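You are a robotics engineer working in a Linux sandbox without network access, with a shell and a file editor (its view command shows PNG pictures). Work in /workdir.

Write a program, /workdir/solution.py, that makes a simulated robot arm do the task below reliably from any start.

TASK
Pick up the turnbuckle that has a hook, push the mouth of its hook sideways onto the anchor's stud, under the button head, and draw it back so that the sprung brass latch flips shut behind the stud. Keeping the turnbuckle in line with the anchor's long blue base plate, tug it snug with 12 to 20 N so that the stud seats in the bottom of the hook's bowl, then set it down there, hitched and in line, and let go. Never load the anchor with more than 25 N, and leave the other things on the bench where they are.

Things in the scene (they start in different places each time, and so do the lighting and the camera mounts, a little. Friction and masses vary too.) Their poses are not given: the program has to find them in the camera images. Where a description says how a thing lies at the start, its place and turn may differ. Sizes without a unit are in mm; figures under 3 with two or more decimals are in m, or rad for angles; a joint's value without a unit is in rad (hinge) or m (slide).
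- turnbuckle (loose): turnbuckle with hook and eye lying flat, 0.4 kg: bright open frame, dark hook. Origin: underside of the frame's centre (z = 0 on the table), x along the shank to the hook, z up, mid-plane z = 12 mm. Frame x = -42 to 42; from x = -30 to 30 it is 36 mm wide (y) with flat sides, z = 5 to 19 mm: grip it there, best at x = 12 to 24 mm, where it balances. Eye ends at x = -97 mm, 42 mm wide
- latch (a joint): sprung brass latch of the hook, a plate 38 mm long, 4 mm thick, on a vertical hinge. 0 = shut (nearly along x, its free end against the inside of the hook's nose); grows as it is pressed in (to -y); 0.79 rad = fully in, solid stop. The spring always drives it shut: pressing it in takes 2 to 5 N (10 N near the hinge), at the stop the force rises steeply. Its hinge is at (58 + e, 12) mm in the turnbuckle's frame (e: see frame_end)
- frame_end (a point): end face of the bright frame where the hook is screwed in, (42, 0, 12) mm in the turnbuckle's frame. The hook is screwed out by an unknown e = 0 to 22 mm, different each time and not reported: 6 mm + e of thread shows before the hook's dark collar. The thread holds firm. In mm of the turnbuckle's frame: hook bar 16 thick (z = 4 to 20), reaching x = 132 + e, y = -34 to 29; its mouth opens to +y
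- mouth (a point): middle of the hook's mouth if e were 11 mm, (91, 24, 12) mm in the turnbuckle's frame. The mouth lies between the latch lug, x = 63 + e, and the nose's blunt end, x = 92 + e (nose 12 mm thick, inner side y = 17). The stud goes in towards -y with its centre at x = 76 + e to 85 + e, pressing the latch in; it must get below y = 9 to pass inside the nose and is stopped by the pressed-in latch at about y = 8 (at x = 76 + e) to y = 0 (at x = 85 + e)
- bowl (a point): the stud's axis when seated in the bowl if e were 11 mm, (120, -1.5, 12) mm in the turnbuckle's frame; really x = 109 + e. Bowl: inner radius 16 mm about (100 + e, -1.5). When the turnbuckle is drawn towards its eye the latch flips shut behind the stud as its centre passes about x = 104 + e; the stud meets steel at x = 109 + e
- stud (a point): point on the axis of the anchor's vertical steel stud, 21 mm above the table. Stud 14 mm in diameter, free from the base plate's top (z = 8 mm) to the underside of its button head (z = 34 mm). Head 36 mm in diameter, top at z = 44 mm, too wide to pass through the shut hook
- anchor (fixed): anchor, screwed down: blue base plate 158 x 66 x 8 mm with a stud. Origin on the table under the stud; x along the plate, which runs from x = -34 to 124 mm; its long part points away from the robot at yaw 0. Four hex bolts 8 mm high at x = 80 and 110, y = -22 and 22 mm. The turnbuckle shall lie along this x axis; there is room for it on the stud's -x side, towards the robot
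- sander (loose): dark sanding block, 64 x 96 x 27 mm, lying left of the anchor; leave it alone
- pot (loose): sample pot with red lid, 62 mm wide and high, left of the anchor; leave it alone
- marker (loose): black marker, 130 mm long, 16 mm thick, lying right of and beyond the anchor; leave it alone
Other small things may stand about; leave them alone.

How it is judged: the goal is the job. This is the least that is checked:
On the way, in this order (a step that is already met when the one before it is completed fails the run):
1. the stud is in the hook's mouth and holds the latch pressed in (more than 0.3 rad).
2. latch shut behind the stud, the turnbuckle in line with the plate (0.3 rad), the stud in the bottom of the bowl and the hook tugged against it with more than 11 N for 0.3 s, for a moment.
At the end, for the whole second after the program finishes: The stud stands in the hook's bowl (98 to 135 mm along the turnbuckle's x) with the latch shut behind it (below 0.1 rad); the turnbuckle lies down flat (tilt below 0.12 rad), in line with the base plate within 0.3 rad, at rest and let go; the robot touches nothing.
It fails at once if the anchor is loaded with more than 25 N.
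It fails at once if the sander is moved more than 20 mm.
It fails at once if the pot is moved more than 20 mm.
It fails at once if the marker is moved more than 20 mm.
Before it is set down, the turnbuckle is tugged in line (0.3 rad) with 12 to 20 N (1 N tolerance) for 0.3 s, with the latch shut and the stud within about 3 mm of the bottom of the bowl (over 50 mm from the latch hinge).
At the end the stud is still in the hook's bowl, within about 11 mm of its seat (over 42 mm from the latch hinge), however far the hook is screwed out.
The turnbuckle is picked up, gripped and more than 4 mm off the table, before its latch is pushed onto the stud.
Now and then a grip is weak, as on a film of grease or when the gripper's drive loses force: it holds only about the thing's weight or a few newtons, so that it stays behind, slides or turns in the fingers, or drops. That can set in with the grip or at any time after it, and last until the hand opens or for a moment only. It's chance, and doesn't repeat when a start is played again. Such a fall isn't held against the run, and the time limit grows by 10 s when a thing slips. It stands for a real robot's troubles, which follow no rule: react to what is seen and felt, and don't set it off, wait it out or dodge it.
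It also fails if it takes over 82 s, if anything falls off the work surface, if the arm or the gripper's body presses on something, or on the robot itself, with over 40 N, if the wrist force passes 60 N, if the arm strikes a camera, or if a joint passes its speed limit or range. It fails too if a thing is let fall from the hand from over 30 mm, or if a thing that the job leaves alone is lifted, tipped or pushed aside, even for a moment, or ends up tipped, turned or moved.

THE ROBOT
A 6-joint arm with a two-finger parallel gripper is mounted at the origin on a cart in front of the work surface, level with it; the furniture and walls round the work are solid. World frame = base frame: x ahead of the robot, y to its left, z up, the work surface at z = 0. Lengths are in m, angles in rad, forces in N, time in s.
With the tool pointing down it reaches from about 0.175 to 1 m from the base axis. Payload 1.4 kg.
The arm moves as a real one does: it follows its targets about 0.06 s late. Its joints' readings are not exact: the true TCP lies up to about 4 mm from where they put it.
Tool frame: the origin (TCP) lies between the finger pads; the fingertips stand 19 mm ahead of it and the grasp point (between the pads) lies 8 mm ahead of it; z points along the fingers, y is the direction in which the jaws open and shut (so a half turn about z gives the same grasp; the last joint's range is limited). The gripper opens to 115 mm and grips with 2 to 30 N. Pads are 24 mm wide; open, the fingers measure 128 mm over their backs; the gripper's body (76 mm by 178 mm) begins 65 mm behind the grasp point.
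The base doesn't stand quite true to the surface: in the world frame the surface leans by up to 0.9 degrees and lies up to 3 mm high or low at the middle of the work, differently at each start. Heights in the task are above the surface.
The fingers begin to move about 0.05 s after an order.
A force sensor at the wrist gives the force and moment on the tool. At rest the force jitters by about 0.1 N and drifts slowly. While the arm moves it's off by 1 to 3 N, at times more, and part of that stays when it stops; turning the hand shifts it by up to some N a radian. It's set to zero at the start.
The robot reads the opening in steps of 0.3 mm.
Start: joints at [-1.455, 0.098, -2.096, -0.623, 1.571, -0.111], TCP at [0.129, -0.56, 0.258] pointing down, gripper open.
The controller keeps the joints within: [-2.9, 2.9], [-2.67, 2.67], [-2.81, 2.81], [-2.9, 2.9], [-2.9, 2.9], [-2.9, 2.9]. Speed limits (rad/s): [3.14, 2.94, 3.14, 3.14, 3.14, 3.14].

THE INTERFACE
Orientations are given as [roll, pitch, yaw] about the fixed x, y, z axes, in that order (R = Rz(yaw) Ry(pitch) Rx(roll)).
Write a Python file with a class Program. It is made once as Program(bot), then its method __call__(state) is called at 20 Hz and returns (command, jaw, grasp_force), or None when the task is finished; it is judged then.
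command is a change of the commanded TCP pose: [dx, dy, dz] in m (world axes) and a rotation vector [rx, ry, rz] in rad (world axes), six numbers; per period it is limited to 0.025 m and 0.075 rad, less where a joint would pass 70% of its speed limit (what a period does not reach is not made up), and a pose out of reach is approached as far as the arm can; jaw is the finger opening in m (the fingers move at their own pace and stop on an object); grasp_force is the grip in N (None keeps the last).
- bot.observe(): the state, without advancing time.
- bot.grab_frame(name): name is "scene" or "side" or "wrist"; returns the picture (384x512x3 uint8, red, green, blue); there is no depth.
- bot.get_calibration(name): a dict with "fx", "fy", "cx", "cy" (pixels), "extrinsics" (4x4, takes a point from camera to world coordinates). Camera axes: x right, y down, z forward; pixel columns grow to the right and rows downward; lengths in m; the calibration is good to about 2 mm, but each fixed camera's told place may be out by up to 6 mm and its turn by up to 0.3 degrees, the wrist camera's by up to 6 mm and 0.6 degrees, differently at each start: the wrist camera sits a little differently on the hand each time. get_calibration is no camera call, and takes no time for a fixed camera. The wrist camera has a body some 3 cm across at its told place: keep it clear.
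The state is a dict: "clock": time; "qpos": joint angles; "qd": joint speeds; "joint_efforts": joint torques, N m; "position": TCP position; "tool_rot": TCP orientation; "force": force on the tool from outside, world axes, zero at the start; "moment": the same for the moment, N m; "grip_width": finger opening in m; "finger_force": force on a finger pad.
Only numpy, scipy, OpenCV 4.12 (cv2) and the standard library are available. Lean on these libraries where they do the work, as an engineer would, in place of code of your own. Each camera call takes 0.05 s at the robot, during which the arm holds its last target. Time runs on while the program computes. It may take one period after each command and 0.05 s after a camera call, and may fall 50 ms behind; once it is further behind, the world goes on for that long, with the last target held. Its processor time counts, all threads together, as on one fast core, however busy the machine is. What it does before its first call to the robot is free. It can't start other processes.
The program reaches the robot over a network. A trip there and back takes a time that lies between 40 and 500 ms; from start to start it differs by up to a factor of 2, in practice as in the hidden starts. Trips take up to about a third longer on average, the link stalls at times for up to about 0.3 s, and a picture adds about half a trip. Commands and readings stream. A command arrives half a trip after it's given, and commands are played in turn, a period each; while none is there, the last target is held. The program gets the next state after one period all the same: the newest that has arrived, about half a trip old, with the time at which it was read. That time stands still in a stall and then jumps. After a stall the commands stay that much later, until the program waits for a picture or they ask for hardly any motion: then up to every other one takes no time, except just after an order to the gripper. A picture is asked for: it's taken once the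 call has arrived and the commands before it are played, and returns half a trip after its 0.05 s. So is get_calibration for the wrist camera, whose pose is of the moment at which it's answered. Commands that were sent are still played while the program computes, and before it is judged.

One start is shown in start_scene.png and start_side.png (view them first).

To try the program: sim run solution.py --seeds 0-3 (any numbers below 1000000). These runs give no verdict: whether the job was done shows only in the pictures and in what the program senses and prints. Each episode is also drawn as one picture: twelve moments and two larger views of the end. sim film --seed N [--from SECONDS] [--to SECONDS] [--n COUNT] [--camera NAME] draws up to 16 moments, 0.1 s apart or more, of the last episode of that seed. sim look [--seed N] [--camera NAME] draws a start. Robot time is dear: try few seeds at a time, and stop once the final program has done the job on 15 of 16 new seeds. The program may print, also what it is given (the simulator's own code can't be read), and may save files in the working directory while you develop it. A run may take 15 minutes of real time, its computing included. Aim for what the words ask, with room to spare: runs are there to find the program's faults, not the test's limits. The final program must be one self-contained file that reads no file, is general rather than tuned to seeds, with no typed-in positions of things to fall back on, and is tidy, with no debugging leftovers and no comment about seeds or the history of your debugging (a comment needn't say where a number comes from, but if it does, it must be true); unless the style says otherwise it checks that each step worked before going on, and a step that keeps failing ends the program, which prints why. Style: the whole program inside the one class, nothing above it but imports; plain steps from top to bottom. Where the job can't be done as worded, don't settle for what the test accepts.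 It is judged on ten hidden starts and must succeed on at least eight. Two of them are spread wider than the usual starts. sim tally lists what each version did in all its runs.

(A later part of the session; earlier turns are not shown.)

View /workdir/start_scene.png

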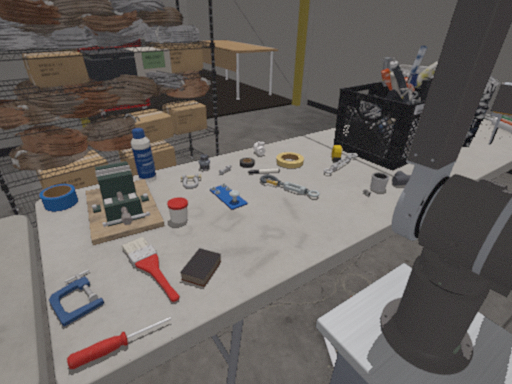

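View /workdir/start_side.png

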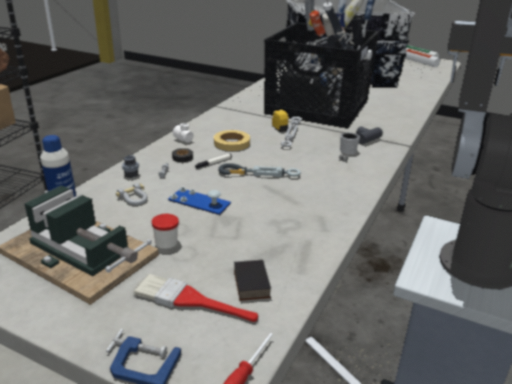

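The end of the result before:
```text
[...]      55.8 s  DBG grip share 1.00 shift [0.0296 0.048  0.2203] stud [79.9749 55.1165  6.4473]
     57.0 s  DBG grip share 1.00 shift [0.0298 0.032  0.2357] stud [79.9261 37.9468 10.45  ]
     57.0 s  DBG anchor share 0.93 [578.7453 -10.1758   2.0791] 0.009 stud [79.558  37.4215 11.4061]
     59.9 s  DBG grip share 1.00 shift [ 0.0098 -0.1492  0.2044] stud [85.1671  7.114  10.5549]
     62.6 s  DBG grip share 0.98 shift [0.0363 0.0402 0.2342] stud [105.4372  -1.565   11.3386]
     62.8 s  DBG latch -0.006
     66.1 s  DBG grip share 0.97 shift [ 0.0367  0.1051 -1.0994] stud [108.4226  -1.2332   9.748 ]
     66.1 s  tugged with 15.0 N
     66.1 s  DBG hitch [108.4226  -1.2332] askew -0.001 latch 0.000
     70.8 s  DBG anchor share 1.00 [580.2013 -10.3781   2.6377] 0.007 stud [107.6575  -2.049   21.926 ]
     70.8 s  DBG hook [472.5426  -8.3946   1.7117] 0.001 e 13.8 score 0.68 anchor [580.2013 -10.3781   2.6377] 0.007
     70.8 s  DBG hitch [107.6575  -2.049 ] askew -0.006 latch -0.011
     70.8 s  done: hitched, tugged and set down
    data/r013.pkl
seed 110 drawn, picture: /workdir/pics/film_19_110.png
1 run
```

```bash
cd /workdir; python3 trace.py 12 26.4 28.2 2 | cut -c1-125; echo; python3 trace.py 7 10.6 12.2 2| cut -c1-125; echo; python3 trace.py 8 11.1 12.8 2| cut -c1-125
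```

View /workdir/pics/film_17_103.png

```text
26.49 [ -74.10 -101.40   24.00] [-0.11 -0.68  0.92] F [-0.53 -0.77 -0.50] My -0.042 w 35.7 ff 30.0 pick_up/look/look/settle/w
26.59 [ -74.10 -101.40   24.08] [-0.14 -0.69  0.83] F [-0.83 -0.61  0.30] My 0.040 w 35.7 ff 30.0 bring_to_stud/move
26.87 [ -74.10 -101.40   25.84] [-0.12 -0.71 -0.83] F [-0.74 -0.88 -2.22] My 0.026 w 35.7 ff 30.0 bring_to_stud/move
26.97 [ -74.10 -101.40   31.07] [-0.06 -0.75 -5.87] F [-0.55 -0.94 -2.73] My -0.030 w 35.7 ff 30.0 bring_to_stud/move
27.07 [ -74.10 -101.40   39.87] [ -0.11  -0.71 -13.17] F [-0.06 -0.52 -3.86] My -0.047 w 35.7 ff 30.0 bring_to_stud/move
27.17 [ -74.10 -101.40   51.05] [ -0.50  -0.65 -19.24] F [-1.03 -0.37 -4.60] My -0.019 w 35.7 ff 30.0 bring_to_stud/move
27.27 [ -74.10 -101.40   62.74] [ -0.51  -0.64 -21.24] F [ 0.21 -0.50 -4.61] My -0.022 w 35.7 ff 30.0 bring_to_stud/move
27.36 [ -74.10 -101.40   72.93] [ -0.10  -0.72 -20.01] F [-0.23 -0.83 -4.04] My -0.045 w 35.4 ff 30.0 bring_to_stud/move
27.47 [ -74.10 -101.40   80.02] [  0.93  -0.82 -12.89] F [ 0.12 -0.81  0.10] My -0.020 w 21.5 ff 0.0 bring_to_stud/move
27.56 [ -74.10 -101.40   83.41] [ 1.69 -1.00 -5.80] F [-0.36 -0.30  0.06] My -0.012 w 3.5 ff 0.0 bring_to_stud/move
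27.67 [ -74.10 -101.40   84.00] [ 1.63 -1.01  1.01] F [-0.62 -0.74  0.14] My 0.000 w 0.3 ff 0.0 bring_to_stud/move
27.77 [ -74.10 -101.40   84.00] [ 1.02 -0.86  2.83] F [-0.51 -0.76  0.35] My -0.008 w 0.3 ff 0.0 bring_to_stud/check_grip/loo
27.86 [ -74.10 -101.40   84.00] [ 0.38 -0.74  2.10] F [-0.38 -0.86 -0.03] My -0.019 w 0.3 ff 0.0 bring_to_stud/check_grip/loo
27.96 [ -74.11 -101.42   84.03] [-0.03 -0.64  1.10] F [-0.56 -0.73 -0.16] My -0.019 w 0.3 ff 0.0 ease_off/move

10.60 [  -1.40 -390.03   25.26] [-0.08 -0.01  0.19] F [0.10 0.55 0.31] My 0.022 w 35.7 ff 30.0 pick_up/look/look/settle/wait/
10.69 [  -1.40 -390.03   25.34] [-0.03 -0.02  0.14] F [0.40 0.80 0.17] My -0.001 w 35.7 ff 26.0 bring_to_stud/move
10.97 [  -1.40 -390.03   27.09] [-0.02 -0.03 -1.49] F [ 0.32  0.80 -0.92] My -0.028 w 35.7 ff 18.8 bring_to_stud/move
11.07 [  -1.40 -390.03   32.33] [ 0.00 -0.03 -6.57] F [ 0.24  1.00 -1.59] My -0.009 w 35.7 ff 18.8 bring_to_stud/move
11.18 [  -1.40 -390.03   41.12] [  0.03  -0.07 -13.53] F [ 0.31  1.05 -2.04] My -0.061 w 35.7 ff 18.8 bring_to_stud/move
11.28 [  -1.40 -390.03   52.30] [ -0.09  -0.07 -19.03] F [ 0.35  0.28 -2.06] My -0.054 w 35.7 ff 18.8 bring_to_stud/move
11.38 [  -1.40 -390.03   63.99] [  0.13   0.07 -20.54] F [-0.31  3.63  0.05] My 0.069 w 27.1 ff 0.8 bring_to_stud/move
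11.47 [  -1.40 -390.03   74.18] [  0.52  -0.20 -18.02] F [ 0.81  0.79 -0.62] My -0.028 w 4.5 ff 0.0 bring_to_stud/move
11.57 [  -1.40 -390.03   81.28] [  1.08  -0.38 -12.36] F [0.74 0.55 0.19] My -0.024 w 0.7 ff 0.0 bring_to_stud/move
11.68 [  -1.40 -390.03   84.66] [ 1.34 -0.49 -5.34] F [0.25 0.37 0.07] My -0.024 w 0.3 ff 0.0 bring_to_stud/move
11.77 [  -1.40 -390.03   85.26] [ 1.25 -0.46 -0.12] F [0.69 0.43 0.20] My -0.025 w 0.3 ff 0.0 bring_to_stud/move
11.88 [  -1.40 -390.03   85.26] [ 0.77 -0.25  1.80] F [0.58 0.44 0.20] My -0.020 w 0.3 ff 0.0 bring_to_stud/check_grip/look/l
11.97 [  -1.40 -390.03   85.26] [ 0.24 -0.07  1.08] F [ 0.34  0.61 -0.20] My -0.015 w 0.3 ff 0.0 bring_to_stud/check_grip/loo
12.07 [  -1.41 -390.02   85.26] [-0.04  0.04  0.33] F [0.23 0.77 0.06] My -0.008 w 0.3 ff 0.0 ease_off/move

11.14 [-217.61 -357.47   22.67] [-0.08  0.05  0.19] F [ 0.34  0.18 -1.77] My -0.057 w 35.7 ff 30.0 pick_up/look/look/settle/w
11.24 [-217.61 -357.47   22.75] [-0.10  0.04  0.14] F [-0.39  0.40 -1.30] My 0.076 w 35.7 ff 30.0 bring_to_stud/move
11.55 [-217.61 -357.47   24.51] [-0.03 -0.04 -1.43] F [ 0.05  0.32 -2.45] My 0.024 w 35.7 ff 30.0 bring_to_stud/move
11.66 [-217.61 -357.47   29.74] [ 0.02 -0.08 -6.56] F [ 0.15  0.25 -2.80] My 0.010 w 35.7 ff 30.0 bring_to_stud/move
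11.75 [-217.61 -357.47   38.54] [ -0.06  -0.08 -14.55] F [ 0.27 -0.12 -3.49] My -0.003 w 35.7 ff 30.0 bring_to_stud/move
11.85 [-217.61 -357.47   49.72] [ -0.40  -0.01 -21.72] F [ 0.29  0.24 -4.37] My 0.014 w 35.7 ff 30.0 bring_to_stud/move
11.95 [-217.61 -357.47   61.41] [ -0.60   0.06 -24.84] F [ 0.10  0.40 -4.56] My 0.161 w 35.7 ff 30.0 bring_to_stud/move
12.05 [-217.61 -357.47   71.60] [ -0.38  -0.01 -23.34] F [ 0.13  0.06 -3.73] My 0.058 w 35.7 ff 30.0 bring_to_stud/move
12.15 [-217.61 -357.47   78.69] [  0.06  -0.15 -17.75] F [-0.06  0.05 -3.58] My 0.057 w 35.7 ff 30.0 bring_to_stud/move
12.25 [-217.61 -357.47   82.08] [ 0.56 -0.31 -9.52] F [-0.44  0.67 -3.37] My 0.058 w 35.7 ff 30.0 bring_to_stud/move
12.35 [-217.61 -357.47   82.67] [ 0.98 -0.44 -1.69] F [-0.01  0.36 -3.10] My 0.044 w 35.7 ff 30.0 bring_to_stud/move
12.44 [-217.61 -357.47   82.67] [ 0.90 -0.43  1.74] F [ 0.13  0.13 -3.27] My 0.042 w 35.7 ff 30.0 bring_to_stud/check_grip/lo
12.55 [-217.61 -357.47   82.67] [ 0.28 -0.23  1.42] F [ 0.39  0.19 -3.91] My 0.040 w 35.7 ff 30.0 bring_to_stud/check_grip/lo
12.65 [-217.61 -357.47   82.67] [-0.20 -0.08  0.25] F [ 0.11  0.00 -3.69] My 0.061 w 35.7 ff 30.0 bring_to_stud/check_grip/lo
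```

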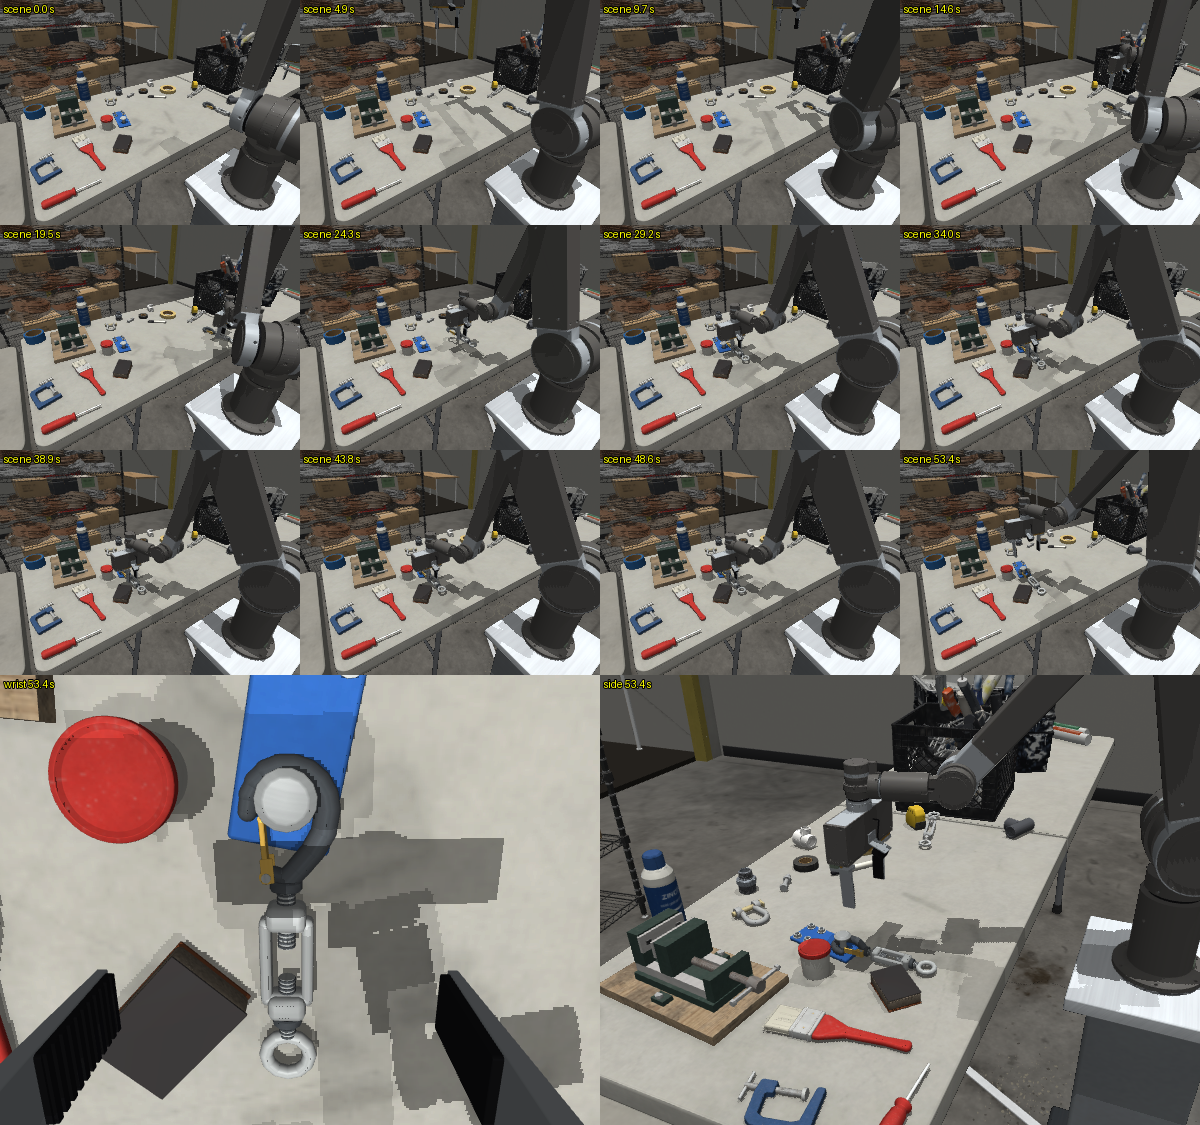

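```bash
cd /workdir; python3 - <<'E'
import pickle
for r in (1,2,3,4,6,7,8,10,11):
    F,L=pickle.load(open('data/r%03d.pkl'%r,'rb'));print(r,min(st['finger_force'] for st,T,n in L if n.split('/')[0] in('press_latch','draw_back','tug')),end='; ')
s=open('solution.py').read()
def rep(a,b,n=1):
    global s
    assert s.count(a)>=1,a
    s=s.replace(a,b)
rep('''                else:
                    yield from self.bring_to_stud()
                    yield from self.press_latch()
''','''                else:
                    yield from self.back_off() if self.under_head() else self.carry()
                    yield from self.press_latch()
''')
a=s.index("    def bring_to_stud(self):");b=s.index("    def draw_back(self):")
s=s[:a]+'''    def back_off(self):
        """Takes a hook that was left half on the stud sideways off it again."""
        yield from self.lift_on_stud()
        step = self.hook[:3, 1] * min(self.stud()[1] - self.FRONT[1], 0)
        yield from self.move(self.shifted(step), 0.03, self.check_push)

    def carry(self):
        """Carries the turnbuckle to the anchor and lowers it with its mouth beside the stud."""
        yield from self.move(self.at_height(self.GRIP_HEIGHT + self.CARRY_HEIGHT), 0.12, self.check_fingers)
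        yield from self.check_grip()
        yield from self.note_free_force()
        yield from self.move(self.hand_for(self.CLEAR, 0.05), 0.25, self.check_carry)
        self.bench = self.anchor[2, 3]
        yield from self.check_grip()
        self.measure_anchor()
        yield from self.note_free_force()
        yield from self.move(self.hand_for(self.CLEAR, 0.005), 0.07, self.check_push)
        yield from self.check_grip()

    def press_latch(self):
        """Aims the mouth at the stud and pushes it on sideways, which presses the latch in."""
        yield from self.move(self.hand_for(self.FRONT, 0.001), 0.04, self.check_push)
        yield from self.check_grip()
        self.measure_anchor()
        yield from self.note_free_force()
        yield from self.move(self.hand_for(self.MOUTH, 0.001), 0.03, self.check_push)
        yield from self.move(self.hand_for(self.PRESSED, 0.001), 0.02, self.check_push)
        yield from self.check_grip()
        if np.linalg.norm(self.stud() - self.PRESSED) > 0.005:
            raise RuntimeError("the stud has not entered the mouth")

'''+s[b:]
rep("yield from self.back_off() if self.under_head() else self.carry()","yield from (self.back_off() if self.under_head() else self.carry())")
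rep("        if self.latch_angle() < self.LATCH_SHUT:\n","        if self.latch_angle() < self.LATCH_SHUT and self.load()[0] < 5:\n")
rep("< self.FIRM / 2:","< 0.8 * self.FIRM:")
rep("TUG, TUG_MARGIN = 16.0, 2.0","TUG, TUG_MARGIN = 16.5, 2.0")
rep('''    PAD = (11, 16.5, -30, 3)
    PIN = (21, 2.4)
''','')
rep("edge(self.PIN[1] * pin + (58, 12), self.PIN[0], 0, 0, pin, steel)","edge(2.4 * pin + (58, 12), 21, 0, 0, pin, steel)")
rep('''    FINGERTIP = 0.019
''','''    FINGERTIP = 0.019
    PAD = (11, 16.5, -30, 3)  # as seen, in mm of the tool frame: half width, z of tip and base, thickness
''')
rep('''        a, tip, base, thick = self.PAD
        corners = np.array([(a, base), (a, tip), (-a, tip), (-a, base)])''','''        half, tip, base, thick = self.PAD
        corners = np.array([(half, base), (half, tip), (-half, tip), (-half, base)])''')
rep('''        self.anchor = self.hook = self.in_hand = self.obstacles = self.swing = None
        self.calibrated = False
''','''        self.calibrated = self.fresh = False
        self.anchor = self.hook = None  # poses in the world, as last seen
        self.screw = self.bench = None  # e, and the bench's height where the hand works
        self.obstacles = self.swing = None
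        self.in_hand = self.as_gripped = None  # the hook's pose in the tool frame: now, and when gripped
        self.width = self.free_force = None
''')
rep('''        self.fresh = state["clock"] > self.state["clock"]
''','''        self.fresh = state["clock"] > self.state["clock"]  # false while the link stalls
''')
rep('''    WIDE, NARROW, FRAME_WIDTH''','''    # Hand: openings and heights in m, forces in N.
    WIDE, NARROW, FRAME_WIDTH''')
rep('''    LATCH_SHUT = 0.1
''','')
rep('''    HOOK_MID, STUD_MID = 0.012, 0.021
''','''    HOOK_MID, STUD_MID = 0.012, 0.021
    LATCH_SHUT = 0.1
''')
rep('''    ROOM, MOST_SWING = 0.008, 0.275
''','''    ROOM = 0.008
    MOST_SWING = 0.275  # "in line" allows 0.3 rad
''')
open('src.py','w').write(s)
E
cat > mk.sh <<'E'
grep -v 'DBG\|self\.dbg =\|self\.score =' src.py > solution.py
E
sh mk.sh; echo; awk 'length>120{print FILENAME":"FNR}' solution.py; cat solution.py
```

```text
1 29.966318607330322; 2 29.979862868785858; 3 29.963651597499847; 4 29.940980672836304; 6 29.989812970161438; 7 29.992980659008026; 8 29.961779415607452; 10 29.992480874061584; 11 29.96665209531784; 
solution.py:404
solution.py:559
import cv2
import numpy as np
from scipy.interpolate import CubicSpline
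from scipy.spatial.transform import Rotation


class Program:
    """Hitches the turnbuckle's hook on the anchor's stud, tugs it snug and sets it down.

    Poses are 4x4 matrices in m. The "hook frame" is the turnbuckle's frame moved along x
    by the screwed-out length e, so that the hook's figures do not depend on e. Fingers,
    hook and stud are all measured with the wrist camera, so that the errors of its mount
    and of the arm cancel. A step that fails raises RuntimeError; the turnbuckle is then
    put down, found again and gripped anew.
    """

    PERIOD = 0.05
    TRIES = 5

    # Places of the hand from which the bench is searched, one after the other.
    LOOKOUTS = ((0.69, -0.06, 0.48), (0.77, 0.08, 0.42), (0.55, -0.2, 0.48), (0.55, 0.15, 0.48))

    # The hook bar's centre line in the hook frame: x, y and radius in mm.
    HOOK_BAR = ((60, -4.6, 8), (71.4, -14.9, 8), (83.2, -22.1, 8), (100, -25.5, 8), (117, -18.5, 8),
                (124, -1.5, 8), (117.6, 14.6, 7.4), (108, 21, 6.6), (98, 23, 6))
    HINGE = (0.058, 0.012)
    HOOK_MID, STUD_MID = 0.012, 0.021
    LATCH_SHUT = 0.1

    # The stud's way into the hook, in the hook frame.
    CLEAR = (0.080, 0.055)
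    FRONT = (0.080, 0.038)
    MOUTH = (0.080, 0.014)
    PRESSED = (0.085, 0.007)
    BOWL = (0.100, -0.0015)
    LATCHED = (0.1055, -0.0015)
    SEAT = (0.109, -0.0015)

    # Hand: openings and heights in m, forces in N.
    WIDE, NARROW, FRAME_WIDTH = 0.115, 0.050, 0.036
    FINGERTIP = 0.019
    PAD = (11, 16.5, -30, 3)  # as seen, in mm of the tool frame: half width, z of tip and base, thickness
    GRIP_HEIGHT = FINGERTIP + 0.0035
    CARRY_HEIGHT = 0.06
    FIRM, SOFT = 30.0, 10.0
    TUG, TUG_MARGIN = 16.5, 2.0
    PUSH_LIMIT = 11.0

    # Obstacles as rounded boxes: half length, half width, corner radius.
    SANDER = (0.048, 0.032, 0.0)
    POT = (0.032, 0.032, 0.032)
    ROOM = 0.008
    MOST_SWING = 0.275  # "in line" allows 0.3 rad

    # Layers of a picture.
    STEEL, BLUE, BLACK, BRASS, DARK, RED = range(6)

    def __init__(self, bot):
        cv2.setNumThreads(1)
        self.build_models()
        self.bot = bot
        self.lens = bot.get_calibration("wrist")
        self.state = bot.observe()
        self.mount = np.linalg.inv(self.hand()) @ np.array(self.lens["extrinsics"])
        self.target, self.jaw, self.grip = self.hand(), self.WIDE, self.FIRM
        self.calibrated = self.fresh = False
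        self.anchor = self.hook = None  # poses in the world, as last seen
        self.screw = self.bench = None  # e, and the bench's height where the hand works
        self.obstacles = self.swing = None
        self.in_hand = self.as_gripped = None  # the hook's pose in the tool frame: now, and when gripped
        self.width = self.free_force = None
        self.steps = self.job()

    def __call__(self, state):
        self.fresh = state["clock"] > self.state["clock"]  # false while the link stalls
        self.state = state
        return next(self.steps, None)

    # ---------------------------------------------------------------- the job

    def job(self):
        for _ in range(self.TRIES):
            try:
                yield from self.locate()
                if not self.plan_swing():
                    self.say("giving up: no room to lay the turnbuckle in line without touching the sander or pot")
                    return
                yield from self.pick_up()
                if self.inside_hook():
                    yield from self.lift_on_stud()
                else:
                    yield from (self.back_off() if self.under_head() else self.carry())
                    yield from self.press_latch()
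                yield from self.draw_back()
                yield from self.tug()
                yield from self.set_down()
                yield from self.check_result()
                self.say("done: hitched, tugged and set down")
                return
            except RuntimeError as error:
                why = str(error)
            self.say(f"step failed: {why}")
            yield from self.ease_off()
            yield from self.set_down()
        self.say(f"giving up after {self.TRIES} tries: {why}")

    def locate(self):
        """Finds the anchor and the turnbuckle, and ends above the turnbuckle."""
        known = self.anchor is not None and self.hook is not None and self.obstacles is not None
        if known and (yield from self.inspect()):
            return
        for lookout in self.LOOKOUTS:
            yield from self.move(self.hand_down(lookout, 0.0), 0.45)
            yield from self.look()
            self.calibrate_mount()
            if self.anchor is None:
                self.anchor = self.find_anchor()
            if self.hook is None:
                self.hook = self.find_hook()
            if self.anchor is None or self.hook is None:
                continue
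            if self.obstacles is None:
                yield from self.survey_berth()
            if (yield from self.inspect()):
                return
        raise RuntimeError(f"the {'anchor' if self.anchor is None else 'turnbuckle'} is not to be seen")

    def survey_berth(self):
        """Looks for the sander and the pot round the place where the turnbuckle is to lie."""
        x, y, _ = self.apply(self.anchor, (-0.05, 0, 0))
        yield from self.move(self.hand_down((x, y, 0.35), self.yaw(self.anchor)), 0.4)
        yield from self.look()
        self.measure_anchor()
        self.obstacles = self.find_obstacles()

    def inspect(self):
        """Looks at the whole turnbuckle from straight above; tells whether it was found."""
        for _ in range(3):
            above = self.hand_down((*self.apply(self.hook, (0.05, 0, 0))[:2], 0.17), self.yaw(self.hook))
            yield from self.move(above, 0.35)
            yield from self.look()
            self.calibrate_mount()
            expected, self.hook = self.hook, self.find_hook()
            if self.hook is None:
                return False
            if np.linalg.norm(self.hook[:2, 3] - expected[:2, 3]) < 0.03:
                break
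        if self.at_anchor():
            self.measure_anchor()
        return True

    def plan_swing(self):
        """Chooses the turnbuckle's angle to the plate for each point of the stud's way.

        It is zero unless an obstacle is near; then the eye end is swung aside just enough.
        Tells whether there is room.
        """
        if self.swing:
            return True
        fingers = [(self.balance()[0] + x, side * (self.NARROW / 2 + 0.003), 0.004)
                   for x in (-0.009, 0, 0.009) for side in (1, -1)]
        discs = np.vstack([self.body_discs - (self.screw, 0, 0), fingers])
        angle, plan = 0.0, {}
        for stud in (self.SEAT, self.LATCHED, self.BOWL, self.PRESSED, self.MOUTH, self.FRONT, self.CLEAR):
            limit = 0.7 if plan else self.MOST_SWING
            angles = np.arange(-limit, limit + 0.001, 0.005)
            centres = np.array([(discs[:, :2] - stud) @ self.pose(yaw=turn)[:2, :2].T for turn in angles])
            room = np.full(len(angles), self.ROOM)
            for shape, pose in self.obstacles:
                gaps = self.distance(shape, (centres - pose[:2, 3]) @ pose[:2, :2]) - discs[:, 2]
                room = np.minimum(room, gaps.min(axis=1))
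            best = np.argmax(room - 0.02 * np.abs(angles - angle))
            if room[best] < 0:
                return False
            angle = plan[stud] = angles[best]
        self.swing = plan
        if abs(plan[self.SEAT]) > 0.01:
            self.say(f"an obstacle is in the way: the turnbuckle will lie {plan[self.SEAT]:.2f} rad off the line")
        return True

    def pick_up(self):
        """Grips the frame where it balances and notes how the hook sits in the hand."""
        if not self.calibrated:
            raise RuntimeError("the finger pads are not to be seen")
        balance = self.balance()
        self.jaw, self.grip = self.NARROW, self.FIRM
        above = self.apply(self.hook, balance) + (0, 0, self.FINGERTIP + 0.04)
        yield from self.move(self.hand_down(above, self.yaw(self.hook)), 0.2)
        yield from self.look()
        hook, _, share = self.fit_hook(self.hook, self.screw, 0.008, (0.005, 0.005, 0.004, 0.03, 0))
        if share < 0.6:
            raise RuntimeError("the turnbuckle is not seen under the hand")
        self.hook = hook
        self.bench = (self.anchor if self.at_anchor() else hook)[2, 3]

        x, y, _ = self.apply(hook, balance)
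        yield from self.note_free_force()
        yield from self.move(self.hand_down((x, y, self.bench + self.GRIP_HEIGHT + 0.005), self.yaw(hook)),
                             0.06, self.check_force)
        yield from self.move(self.at_height(self.GRIP_HEIGHT), 0.015, self.check_force)
        yield from self.settle()
        self.jaw = 0.0
        yield from self.wait_for(lambda: self.state["finger_force"] > 1, 1.5)
        yield from self.look()
        self.width = self.state["grip_width"]
        if abs(self.width - self.FRAME_WIDTH) > 0.003:
            raise RuntimeError(f"the fingers closed to {1000 * self.width:.0f} mm, not on the frame")
        self.check_fingers()

        centred = self.pose((*self.state["position"][:2], hook[2, 3]), self.yaw(self.hand())) @ self.pose(-balance)
        hook, _, share = self.fit_hook(centred, self.screw, 0.005, (0.003, 0.002, 0.003, 0.015, 0))
        if share < 0.6:
            raise RuntimeError("the hook is not seen in front of the fingers")
        self.hook = hook
        self.in_hand = self.as_gripped = np.linalg.inv(self.hand()) @ hook

    def lift_on_stud(self):
        """Lifts a turnbuckle that was left at the stud, no higher than the stud's head allows."""
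        rise = self.anchor[2, 3] + self.STUD_MID - self.HOOK_MID - self.hook[2, 3]
        yield from self.move(self.shifted((0, 0, rise)), 0.02, self.check_push)
        yield from self.check_grip()
        yield from self.note_free_force()

    def back_off(self):
        """Takes a hook that was left half on the stud sideways off it again."""
        yield from self.lift_on_stud()
        step = self.hook[:3, 1] * min(self.stud()[1] - self.FRONT[1], 0)
        yield from self.move(self.shifted(step), 0.03, self.check_push)

    def carry(self):
        """Carries the turnbuckle to the anchor and lowers it with its mouth beside the stud."""
        yield from self.move(self.at_height(self.GRIP_HEIGHT + self.CARRY_HEIGHT), 0.12, self.check_fingers)
        yield from self.check_grip()
        yield from self.note_free_force()
        yield from self.move(self.hand_for(self.CLEAR, 0.05), 0.25, self.check_carry)
        self.bench = self.anchor[2, 3]
        yield from self.check_grip()
        self.measure_anchor()
        yield from self.note_free_force()
        yield from self.move(self.hand_for(self.CLEAR, 0.005), 0.07, self.check_push)
        yield from self.check_grip()

    def press_latch(self):
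        """Aims the mouth at the stud and pushes it on sideways, which presses the latch in."""
        yield from self.move(self.hand_for(self.FRONT, 0.001), 0.04, self.check_push)
        yield from self.check_grip()
        self.measure_anchor()
        yield from self.note_free_force()
        yield from self.move(self.hand_for(self.MOUTH, 0.001), 0.03, self.check_push)
        yield from self.move(self.hand_for(self.PRESSED, 0.001), 0.02, self.check_push)
        yield from self.check_grip()
        if np.linalg.norm(self.stud() - self.PRESSED) > 0.005:
            raise RuntimeError("the stud has not entered the mouth")

    def draw_back(self):
        """Draws the hook back until the latch is past the stud and the stud just short of its seat."""
        yield from self.move(self.hand_for(self.BOWL), 0.025, self.check_push)
        yield from self.move(self.hand_for(self.LATCHED), 0.01, self.check_push)
        yield from self.check_grip()
        if self.latch_angle() < self.LATCH_SHUT and self.load()[0] < 5:
            yield from self.note_free_force()

    def tug(self):
        """Pulls along the turnbuckle until the force has held steady, checks the hitch and lets off."""
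        start = steady_since = self.state["clock"]
        while self.state["clock"] - steady_since < 0.6:
            self.check_fingers()
            self.hook = self.hand() @ self.in_hand
            if self.stud()[0] > self.SEAT[0] + 0.005 or self.state["clock"] - start > 8:
                raise RuntimeError("the fingers slide along the frame instead of tugging")
            if abs(self.load()[0] - self.TUG) > self.TUG_MARGIN:
                steady_since = self.state["clock"]
            yield self.pull_towards(self.TUG)
        yield from self.check_grip()
        self.say(f"tugged with {self.load()[0]:.1f} N")
        self.check_hitch(0.004)
        for _ in range(60):
            if self.load()[0] < 2:
                break
            yield self.pull_towards(-self.TUG)

    def set_down(self):
        """Lowers what is between the fingers until its weight is off, opens them and lifts them clear.

        The last of the way is made with a soft grip, in which the turnbuckle can
        settle with its hook on the plate and its frame on the bench.
        """
        if self.in_hand is not None:
            self.hook, self.in_hand = self.hand() @ self.in_hand, None
            if self.state["grip_width"] > self.FRAME_WIDTH / 2:
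                if self.height() > self.GRIP_HEIGHT + 0.025:
                    yield from self.move(self.at_height(self.GRIP_HEIGHT + 0.022), 0.08)
                yield from self.settle()
                yield from self.note_free_force()
                self.grip = self.SOFT
                while self.height() > self.GRIP_HEIGHT + 0.001 and self.state["force"][2] - self.free_force[2] < 2.7:
                    speed = 0.012 if self.height() > self.GRIP_HEIGHT + 0.007 else 0.004
                    yield self.command(self.shifted((0, 0, -speed * self.PERIOD * self.fresh)))
        if self.jaw < self.WIDE:
            self.jaw = max(self.NARROW, self.state["grip_width"] + 0.01)
            yield from self.wait_for(lambda: self.state["grip_width"] > self.jaw - 0.004, 1.5)
            yield from self.move(self.shifted((0, 0, 0.05)), 0.15)
            self.jaw = self.WIDE

    def check_result(self):
        if not (yield from self.inspect()):
            raise RuntimeError("the turnbuckle is not seen on the anchor")
        self.check_hitch(0.008)

    # ---------------------------------------------------------------- checks

    def check_force(self):
        if np.linalg.norm(self.state["force"] - self.free_force) > self.PUSH_LIMIT:
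< truncated lines 317-522 >
..., 4, 2, 2, (0, side), blue),
                       edge(line((45 + 76.8 * side, -27), (45 + 76.8 * side, 27), 18), 4, 2, 2, (side, 0), blue)]
            sander += [edge(line((-44, 32 * side), (44, 32 * side), 11), 13.5, 13.5, 0, (0, side), self.DARK),
                       edge(line((48 * side, -28), (48 * side, 28), 7), 13.5, 13.5, 0, (side, 0), self.DARK)]
            body += [line((-30, 13.5 * side, 4.5), (30, 13.5 * side, 4.5), 20),
                     line((33 * side, -6, 9), (33 * side, 6, 9), 3),
                     line((20 * side, 0, 6), (60 * side, 0, 6), 10)]
        self.hook_outline, self.anchor_outline, self.sander_outline = map(np.vstack, (hook, anchor, sander))
        self.hook_discs = np.vstack([bar, (52, 0, 9)]) / 1000
        self.body_discs = np.vstack(body) / 1000
        self.latch_discs = line((58, 12, 5), (94, 15, 3), 12) / 1000

    # ---------------------------------------------------------------- seeing

    def look(self):
        """Takes a wrist picture at rest and splits it into layers by its ratio of blue to red.

        Unlike brightness, that ratio is the same in the arm's shadow: steel is a
        little bluer than the bench, the plate much bluer, brass much redder.
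        """
        yield from self.settle()
        colour = self.bot.grab_frame("wrist").astype(np.float32) + 1
        self.state = self.bot.observe()
        if np.linalg.norm(self.state["position"] - self.target[:3, 3]) > 0.015:
            self.target = self.hand()
            raise RuntimeError("the arm has not reached its target")
        self.place_camera(colour.shape[:2])
        logs = cv2.GaussianBlur(np.log(colour), (0, 0), 0.8)
        plain = (self.seen > 0) & (np.abs(logs[..., 2] - logs[..., 0]) < 0.45)
        tint, redness, shade = (value - np.median(value[plain][::7]) for value in
                                (logs[..., 2] - logs[..., 0], logs[..., 0] - logs[..., 1], logs[..., 1]))

        def ramp(value, low, high):
            return np.clip((value - low) / (high - low), 0, 1)

        blue = ramp(tint, 0.25, 0.75)
        self.layers = {self.STEEL: ramp(tint, 0, 0.12) - blue,
                       self.BLUE: blue,
                       self.BLACK: ramp(colour.mean(axis=2), 60, 25),
                       self.BRASS: ramp(tint, -0.2, -0.6),
                       self.DARK: (ramp(shade, -0.62, -0.9) + ramp(shade, -1.1, -1.6) / 2) * (1 - blue) * (redness < 0.6),
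                       self.RED: ramp(redness, 0.5, 0.9)}

    def place_camera(self, shape):
        """Works out the camera's projection and which pixels the fingers leave free."""
        hand, lens = self.hand(), self.lens
        self.camera = hand @ self.mount
        self.eye = self.camera[:3, 3]
        intrinsics = np.array([[lens["fx"], 0, lens["cx"]], [0, lens["fy"], lens["cy"]], [0, 0, 1]])
        self.projection = intrinsics @ np.linalg.inv(self.camera)[:3]
        self.seen = np.ones(shape, np.uint8)
        half = self.state["grip_width"] / 2
        for side in (1, -1):
            corners = [(x, side * y, z) for x in (-0.016, 0.016) for y in (half - 0.003, half + 0.012)
                       for z in (-0.05, self.FINGERTIP + 0.002)]
            cv2.fillConvexPoly(self.seen, cv2.convexHull(self.project(self.apply(hand, corners)).astype(np.int32)), 0)

    def project(self, points):
        pixels = points @ self.projection[:, :3].T + self.projection[:, 3]
        return (pixels[..., :2] / pixels[..., 2:]).astype(np.float32)

    def view_centre(self):
        """Where the camera's axis meets the bench."""
        axis = self.camera[:3, 2]
        return (self.eye - axis * self.eye[2] / axis[2])[:2]

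    def from_above(self, layer, frame, step, reach):
        """A layer as it lies in the x-y plane of a frame; columns run along x, rows along y."""
        to_plane = np.array([[step, 0, -reach * step], [0, step, -reach * step], [0, 0, 0], [0, 0, 1]])
        return cv2.warpPerspective(self.layers[layer] * self.seen, self.projection @ frame @ to_plane,
                                   (2 * reach + 1,) * 2, flags=cv2.INTER_LINEAR | cv2.WARP_INVERSE_MAP)

    def calibrate_mount(self):
        """Shifts the camera's mount so that the black finger pads are seen where they are."""
        half, tip, base, thick = self.PAD
        corners = np.array([(half, base), (half, tip), (-half, tip), (-half, base)])
        middle = 500 * self.state["grip_width"] + thick / 2
        outline = np.vstack([self.edge(np.linspace(corners[i], corners[(i + 1) % 4], 16)[2:-2],
                                       side * middle, thick / 2, 0, normal, self.BLACK)
                             for i, normal in enumerate(((1, 0), (0, 1), (-1, 0), (0, -1))) for side in (1, -1)])
        pads = self.hand() @ self.pose(roll=np.pi / 2)
        seen, _, share = self.fit(pads, outline, 0.0, np.ones_like(self.seen), 0.009, (0.01, 0.01, 0.01, 0, 0))
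        if share > 0.7:
            self.mount[:3, 3] -= self.hand()[:3, :3].T @ (seen - pads)[:3, 3]
            self.place_camera(self.seen.shape)
            self.calibrated = True

    def find_anchor(self):
        """Looks for a blue patch of the plate's size; the widest gap in it is the stud's head."""
        step, reach = 0.002, 250
        centre = self.view_centre()
        blue = self.from_above(self.BLUE, self.pose((*centre, 0.006)), step, reach) > 0.5
        for contour in cv2.findContours(blue.astype(np.uint8), cv2.RETR_EXTERNAL, cv2.CHAIN_APPROX_SIMPLE)[0]:
            middle, sides, angle = cv2.minAreaRect(contour)
            if np.abs(np.sort(sides) * step - (0.066, 0.158)).max() > 0.012:
                continue
            plate = cv2.fillConvexPoly(np.zeros(blue.shape, np.uint8), cv2.convexHull(contour), 1)
            gap = cv2.minMaxLoc(cv2.distanceTransform(plate * ~blue, cv2.DIST_L2, 3))[3]
            yaw = np.radians(angle + 90 * (sides[0] < sides[1]))
            if np.subtract(gap, middle) @ (np.cos(yaw), np.sin(yaw)) > 0:
                yaw += np.pi
            guess = self.pose((*(centre + (np.array(middle) - reach) * step), 0), yaw) @ self.pose((-0.045, 0, 0))
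            anchor, _, share = self.fit(guess, self.anchor_outline, 0.0, self.seen, 0.008,
                                        (0.01, 0.01, 0.003, 0.05, 0))
            if share > 0.6:
                return anchor
        return None

    def measure_anchor(self):
        """Fits the anchor anew, leaving out what the hook covers."""
        mask = self.uncovered(self.hook, np.vstack([self.hook_discs, self.latch_discs]), [self.HOOK_MID])
        anchor, _, share = self.fit(self.anchor, self.anchor_outline, 0.0, mask, 0.014, (0.01, 0.01, 0.008, 0.01, 0))
        if share < 0.6:
            self.anchor = None
            raise RuntimeError("the anchor is not seen where it was")
        self.anchor, self.bench = anchor, anchor[2, 3]

    def find_obstacle(self, shape, height, layer, turns):
        """Matches a rounded box's section at a height; returns its pose in the anchor's frame, or None."""
        step, reach, size = 0.002, 130, 36
        frame = self.pose((-0.12, 0, 0))
        image = self.from_above(layer, self.anchor @ frame @ self.pose((0, 0, height)), step, reach)
        grid = step * np.dstack(np.meshgrid(*[np.arange(-size, size + 1)] * 2))
        matches = []
        for turn in turns:
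            distance = self.distance(shape, grid @ self.pose(yaw=turn)[:2, :2])
            inside, rim = distance <= 0, (distance > 0.004) & (distance < 0.012)
            weights = (inside / inside.sum() - rim / rim.sum()).astype(np.float32)
            _, score, _, corner = cv2.minMaxLoc(cv2.matchTemplate(image, weights, cv2.TM_CCORR))
            matches.append((score, corner, turn))
        score, corner, yaw = max(matches)
        return frame @ self.pose((*(np.array(corner) + size - reach) * step, 0), yaw) if score > 0.45 else None

    def find_obstacles(self):
        """The shapes of the sander and the pot, if seen, with their poses in the anchor's frame."""
        obstacles = []
        pot = self.find_obstacle(self.POT, 0.058, self.RED, [0.0])
        if pot is not None:
            obstacles.append((self.POT, pot))
        sander = self.find_obstacle(self.SANDER, 0.014, self.DARK, np.radians(np.arange(0, 180, 3)))
        if sander is not None:
            sander, _, share = self.fit(self.anchor @ sander, self.sander_outline, 0.0, self.seen, 0.008,
                                        (0.005, 0.005, 0, 0.1, 0))
            if share > 0.6:
                obstacles.append((self.SANDER, np.linalg.inv(self.anchor) @ sander))
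        return obstacles

    def find_hook(self):
        """Matches the turnbuckle's shape and its brass latch, first coarsely, then finely."""
        place, span, yaw = self.view_centre(), 0.65 * self.eye[2], 0.0
        for step, turns, screws in ((0.004, np.radians(np.arange(0, 360, 6)), (0.011,)),
                                    (0.002, np.radians(np.arange(-6, 7, 2)), np.linspace(0.001, 0.021, 6))):
            size = int(0.148 / step)
            reach = size + int(span / step)
            frame = self.pose((*place, self.HOOK_MID))
            image = cv2.merge([np.minimum(1.6 * self.from_above(layer, frame, step, reach), 1)
                               for layer in (self.STEEL, self.BRASS)])
            matches = []
            for turn in yaw + turns:
                for screw in screws:
                    scores = cv2.matchTemplate(image, self.template(turn, screw, step, size), cv2.TM_CCORR)
                    _, score, _, corner = cv2.minMaxLoc(scores)
                    matches.append((score, corner, turn, screw))
            score, corner, yaw, screw = max(matches)
            place, span = place + (np.array(corner) + size - reach) * step, 0.02
        if score < 0.35:
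            return None
        guess = self.pose((*place, 0), yaw) @ self.pose((screw - 0.02, 0, 0))
        hook, self.screw, share = self.fit_hook(guess, screw, 0.008, (0.01, 0.01, 0.006, 0.1, 0.01))
        return hook if share > 0.55 else None

    def template(self, yaw, screw, step, size):
        """Weights that reward steel and brass where the turnbuckle has them and not round about."""
        turn = self.pose(yaw=yaw)[:2, :2]
        layers = []
        for discs, weight in ((np.vstack([self.hook_discs + (screw, 0, 0), self.body_discs]), 0.75),
                              (self.latch_discs + (screw, 0, 0), 0.25)):
            shape = np.zeros((2 * size + 1,) * 2, np.uint8)
            centres = np.rint(16 * ((discs[:, :2] - (0.02, 0)) @ turn.T / step + size)).astype(int)
            for centre, radius in zip(centres.tolist(), (16 * (discs[:, 2] / step - 0.4)).astype(int).tolist()):
                cv2.circle(shape, centre, radius, 1, -1, shift=4)
            rim = cv2.dilate(shape, np.ones((2 * round(0.008 / step) + 1,) * 2)) - shape
            layers.append((weight * (shape / shape.sum() - rim / rim.sum())).astype(np.float32))
        return cv2.merge(layers)

    def fit_hook(self, guess, screw, reach, leeway):
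        """Fits the turnbuckle, leaving out what the stud's head covers."""
        mask = self.seen
        if self.anchor is not None:
            mask = self.uncovered(self.anchor, np.array([[0, 0, 0.018]]), (0.034, 0.042))
        return self.fit(guess, self.hook_outline, screw, mask, reach, leeway)

    def uncovered(self, pose, discs, heights):
        """The mask of what is seen, less the part that a chain of level discs covers."""
        mask = self.seen.copy()
        for height in heights:
            centres = self.apply(pose, np.c_[discs[:, :2], np.full(len(discs), height)])
            radii = (discs[:, 2] + 0.002) * self.lens["fx"] / np.linalg.norm(centres - self.eye, axis=1)
            for centre, radius in zip(self.project(centres).astype(int).tolist(), radii.astype(int).tolist()):
                cv2.circle(mask, centre, radius, 0, -1)
        return mask

    def fit(self, pose, outline, screw, mask, reach, leeway):
        """Moves an outline onto edges within reach in the picture, by reweighted least squares.

        leeway holds the expected error of x, y, z, yaw and e. Returns the pose,
        e and the share of the outline's visible points that lie on an edge.
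        """
        on_body, layer = outline[:, 8], outline[:, 7].astype(int)
        stiffness, moved = 1 / np.maximum(leeway, 1e-7), np.zeros(5)
        for span in (reach, reach / 2, 0.002, 0.002):
            core = self.apply(pose, outline[:, :3] - np.outer(on_body, (screw, 0, 0)))
            up, normal = pose[:3, 2], outline[:, 5:7] @ pose[:3, :2].T
            across = np.cross(np.cross(up, normal), core - self.eye)
            across *= (np.sign(np.sum(across * normal, axis=1)) / np.linalg.norm(across, axis=1))[:, None]
            rim = core + across * outline[:, 4:5] + np.outer(np.sign(across @ up) * outline[:, 3], up)
            pivot = core[on_body == 0].mean(axis=0)
            pixel = np.linalg.norm(pivot - self.eye) / self.lens["fx"]
            error, visible, found = self.find_edges(rim, across, layer, mask, span, pixel)

            slope = np.c_[across, np.cross(rim - pivot, across)[:, 2], -(across @ pose[:3, 0]) * on_body]
            change = np.zeros(5)
            for scale in np.geomspace(span, pixel, 5):
                weight = found / np.hypot(1, (error - slope @ change) / scale) / (2 * pixel)
                change = np.linalg.lstsq(np.vstack([slope * weight[:, None], np.diag(stiffness)]),
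                                         np.r_[error * weight, -moved * stiffness], rcond=None)[0]
            pose = self.pose(pivot + change[:3], change[3]) @ self.pose(-pivot) @ pose
            screw, moved = screw + change[4], moved + change
        agree = found & (np.abs(error - slope @ change) < max(1.5 * pixel, 0.001))
        return pose, screw, agree.sum() / max(visible.sum(), 30)

    def find_edges(self, rim, across, layer, mask, span, pixel):
        """For each point of a rim: how far out its layer falls off, if the point is seen, if an edge is."""
        count = int(2 * max(span / pixel, 2.5))
        offsets = np.arange(-count - 6, count + 7) * pixel / 2
        spots = self.project(rim[:, None] + offsets[:, None] * across[:, None])
        profile = sum(cv2.remap(self.layers[name], spots, None, cv2.INTER_LINEAR) * (layer == name)[:, None]
                      for name in np.unique(layer))
        free = cv2.remap(mask, spots, None, cv2.INTER_NEAREST) > 0
        kernel = np.array([[1, 2, 3, 4, 4, 3, 0, -3, -4, -4, -3, -2, -1]]) / 17
        fall = (cv2.filter2D(profile, -1, kernel) * free)[:, 6:-6]
        peak = np.maximum(fall - 0.85 * fall.max(axis=1, keepdims=True), 0) + 1e-9
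        peak *= np.abs(np.arange(fall.shape[1]) - fall.argmax(axis=1)[:, None]) <= 3
        visible = free[:, count:count + 13].all(axis=1)
        return peak @ offsets[6:-6] / peak.sum(axis=1), visible, visible & (fall.max(axis=1) > 0.25)
```

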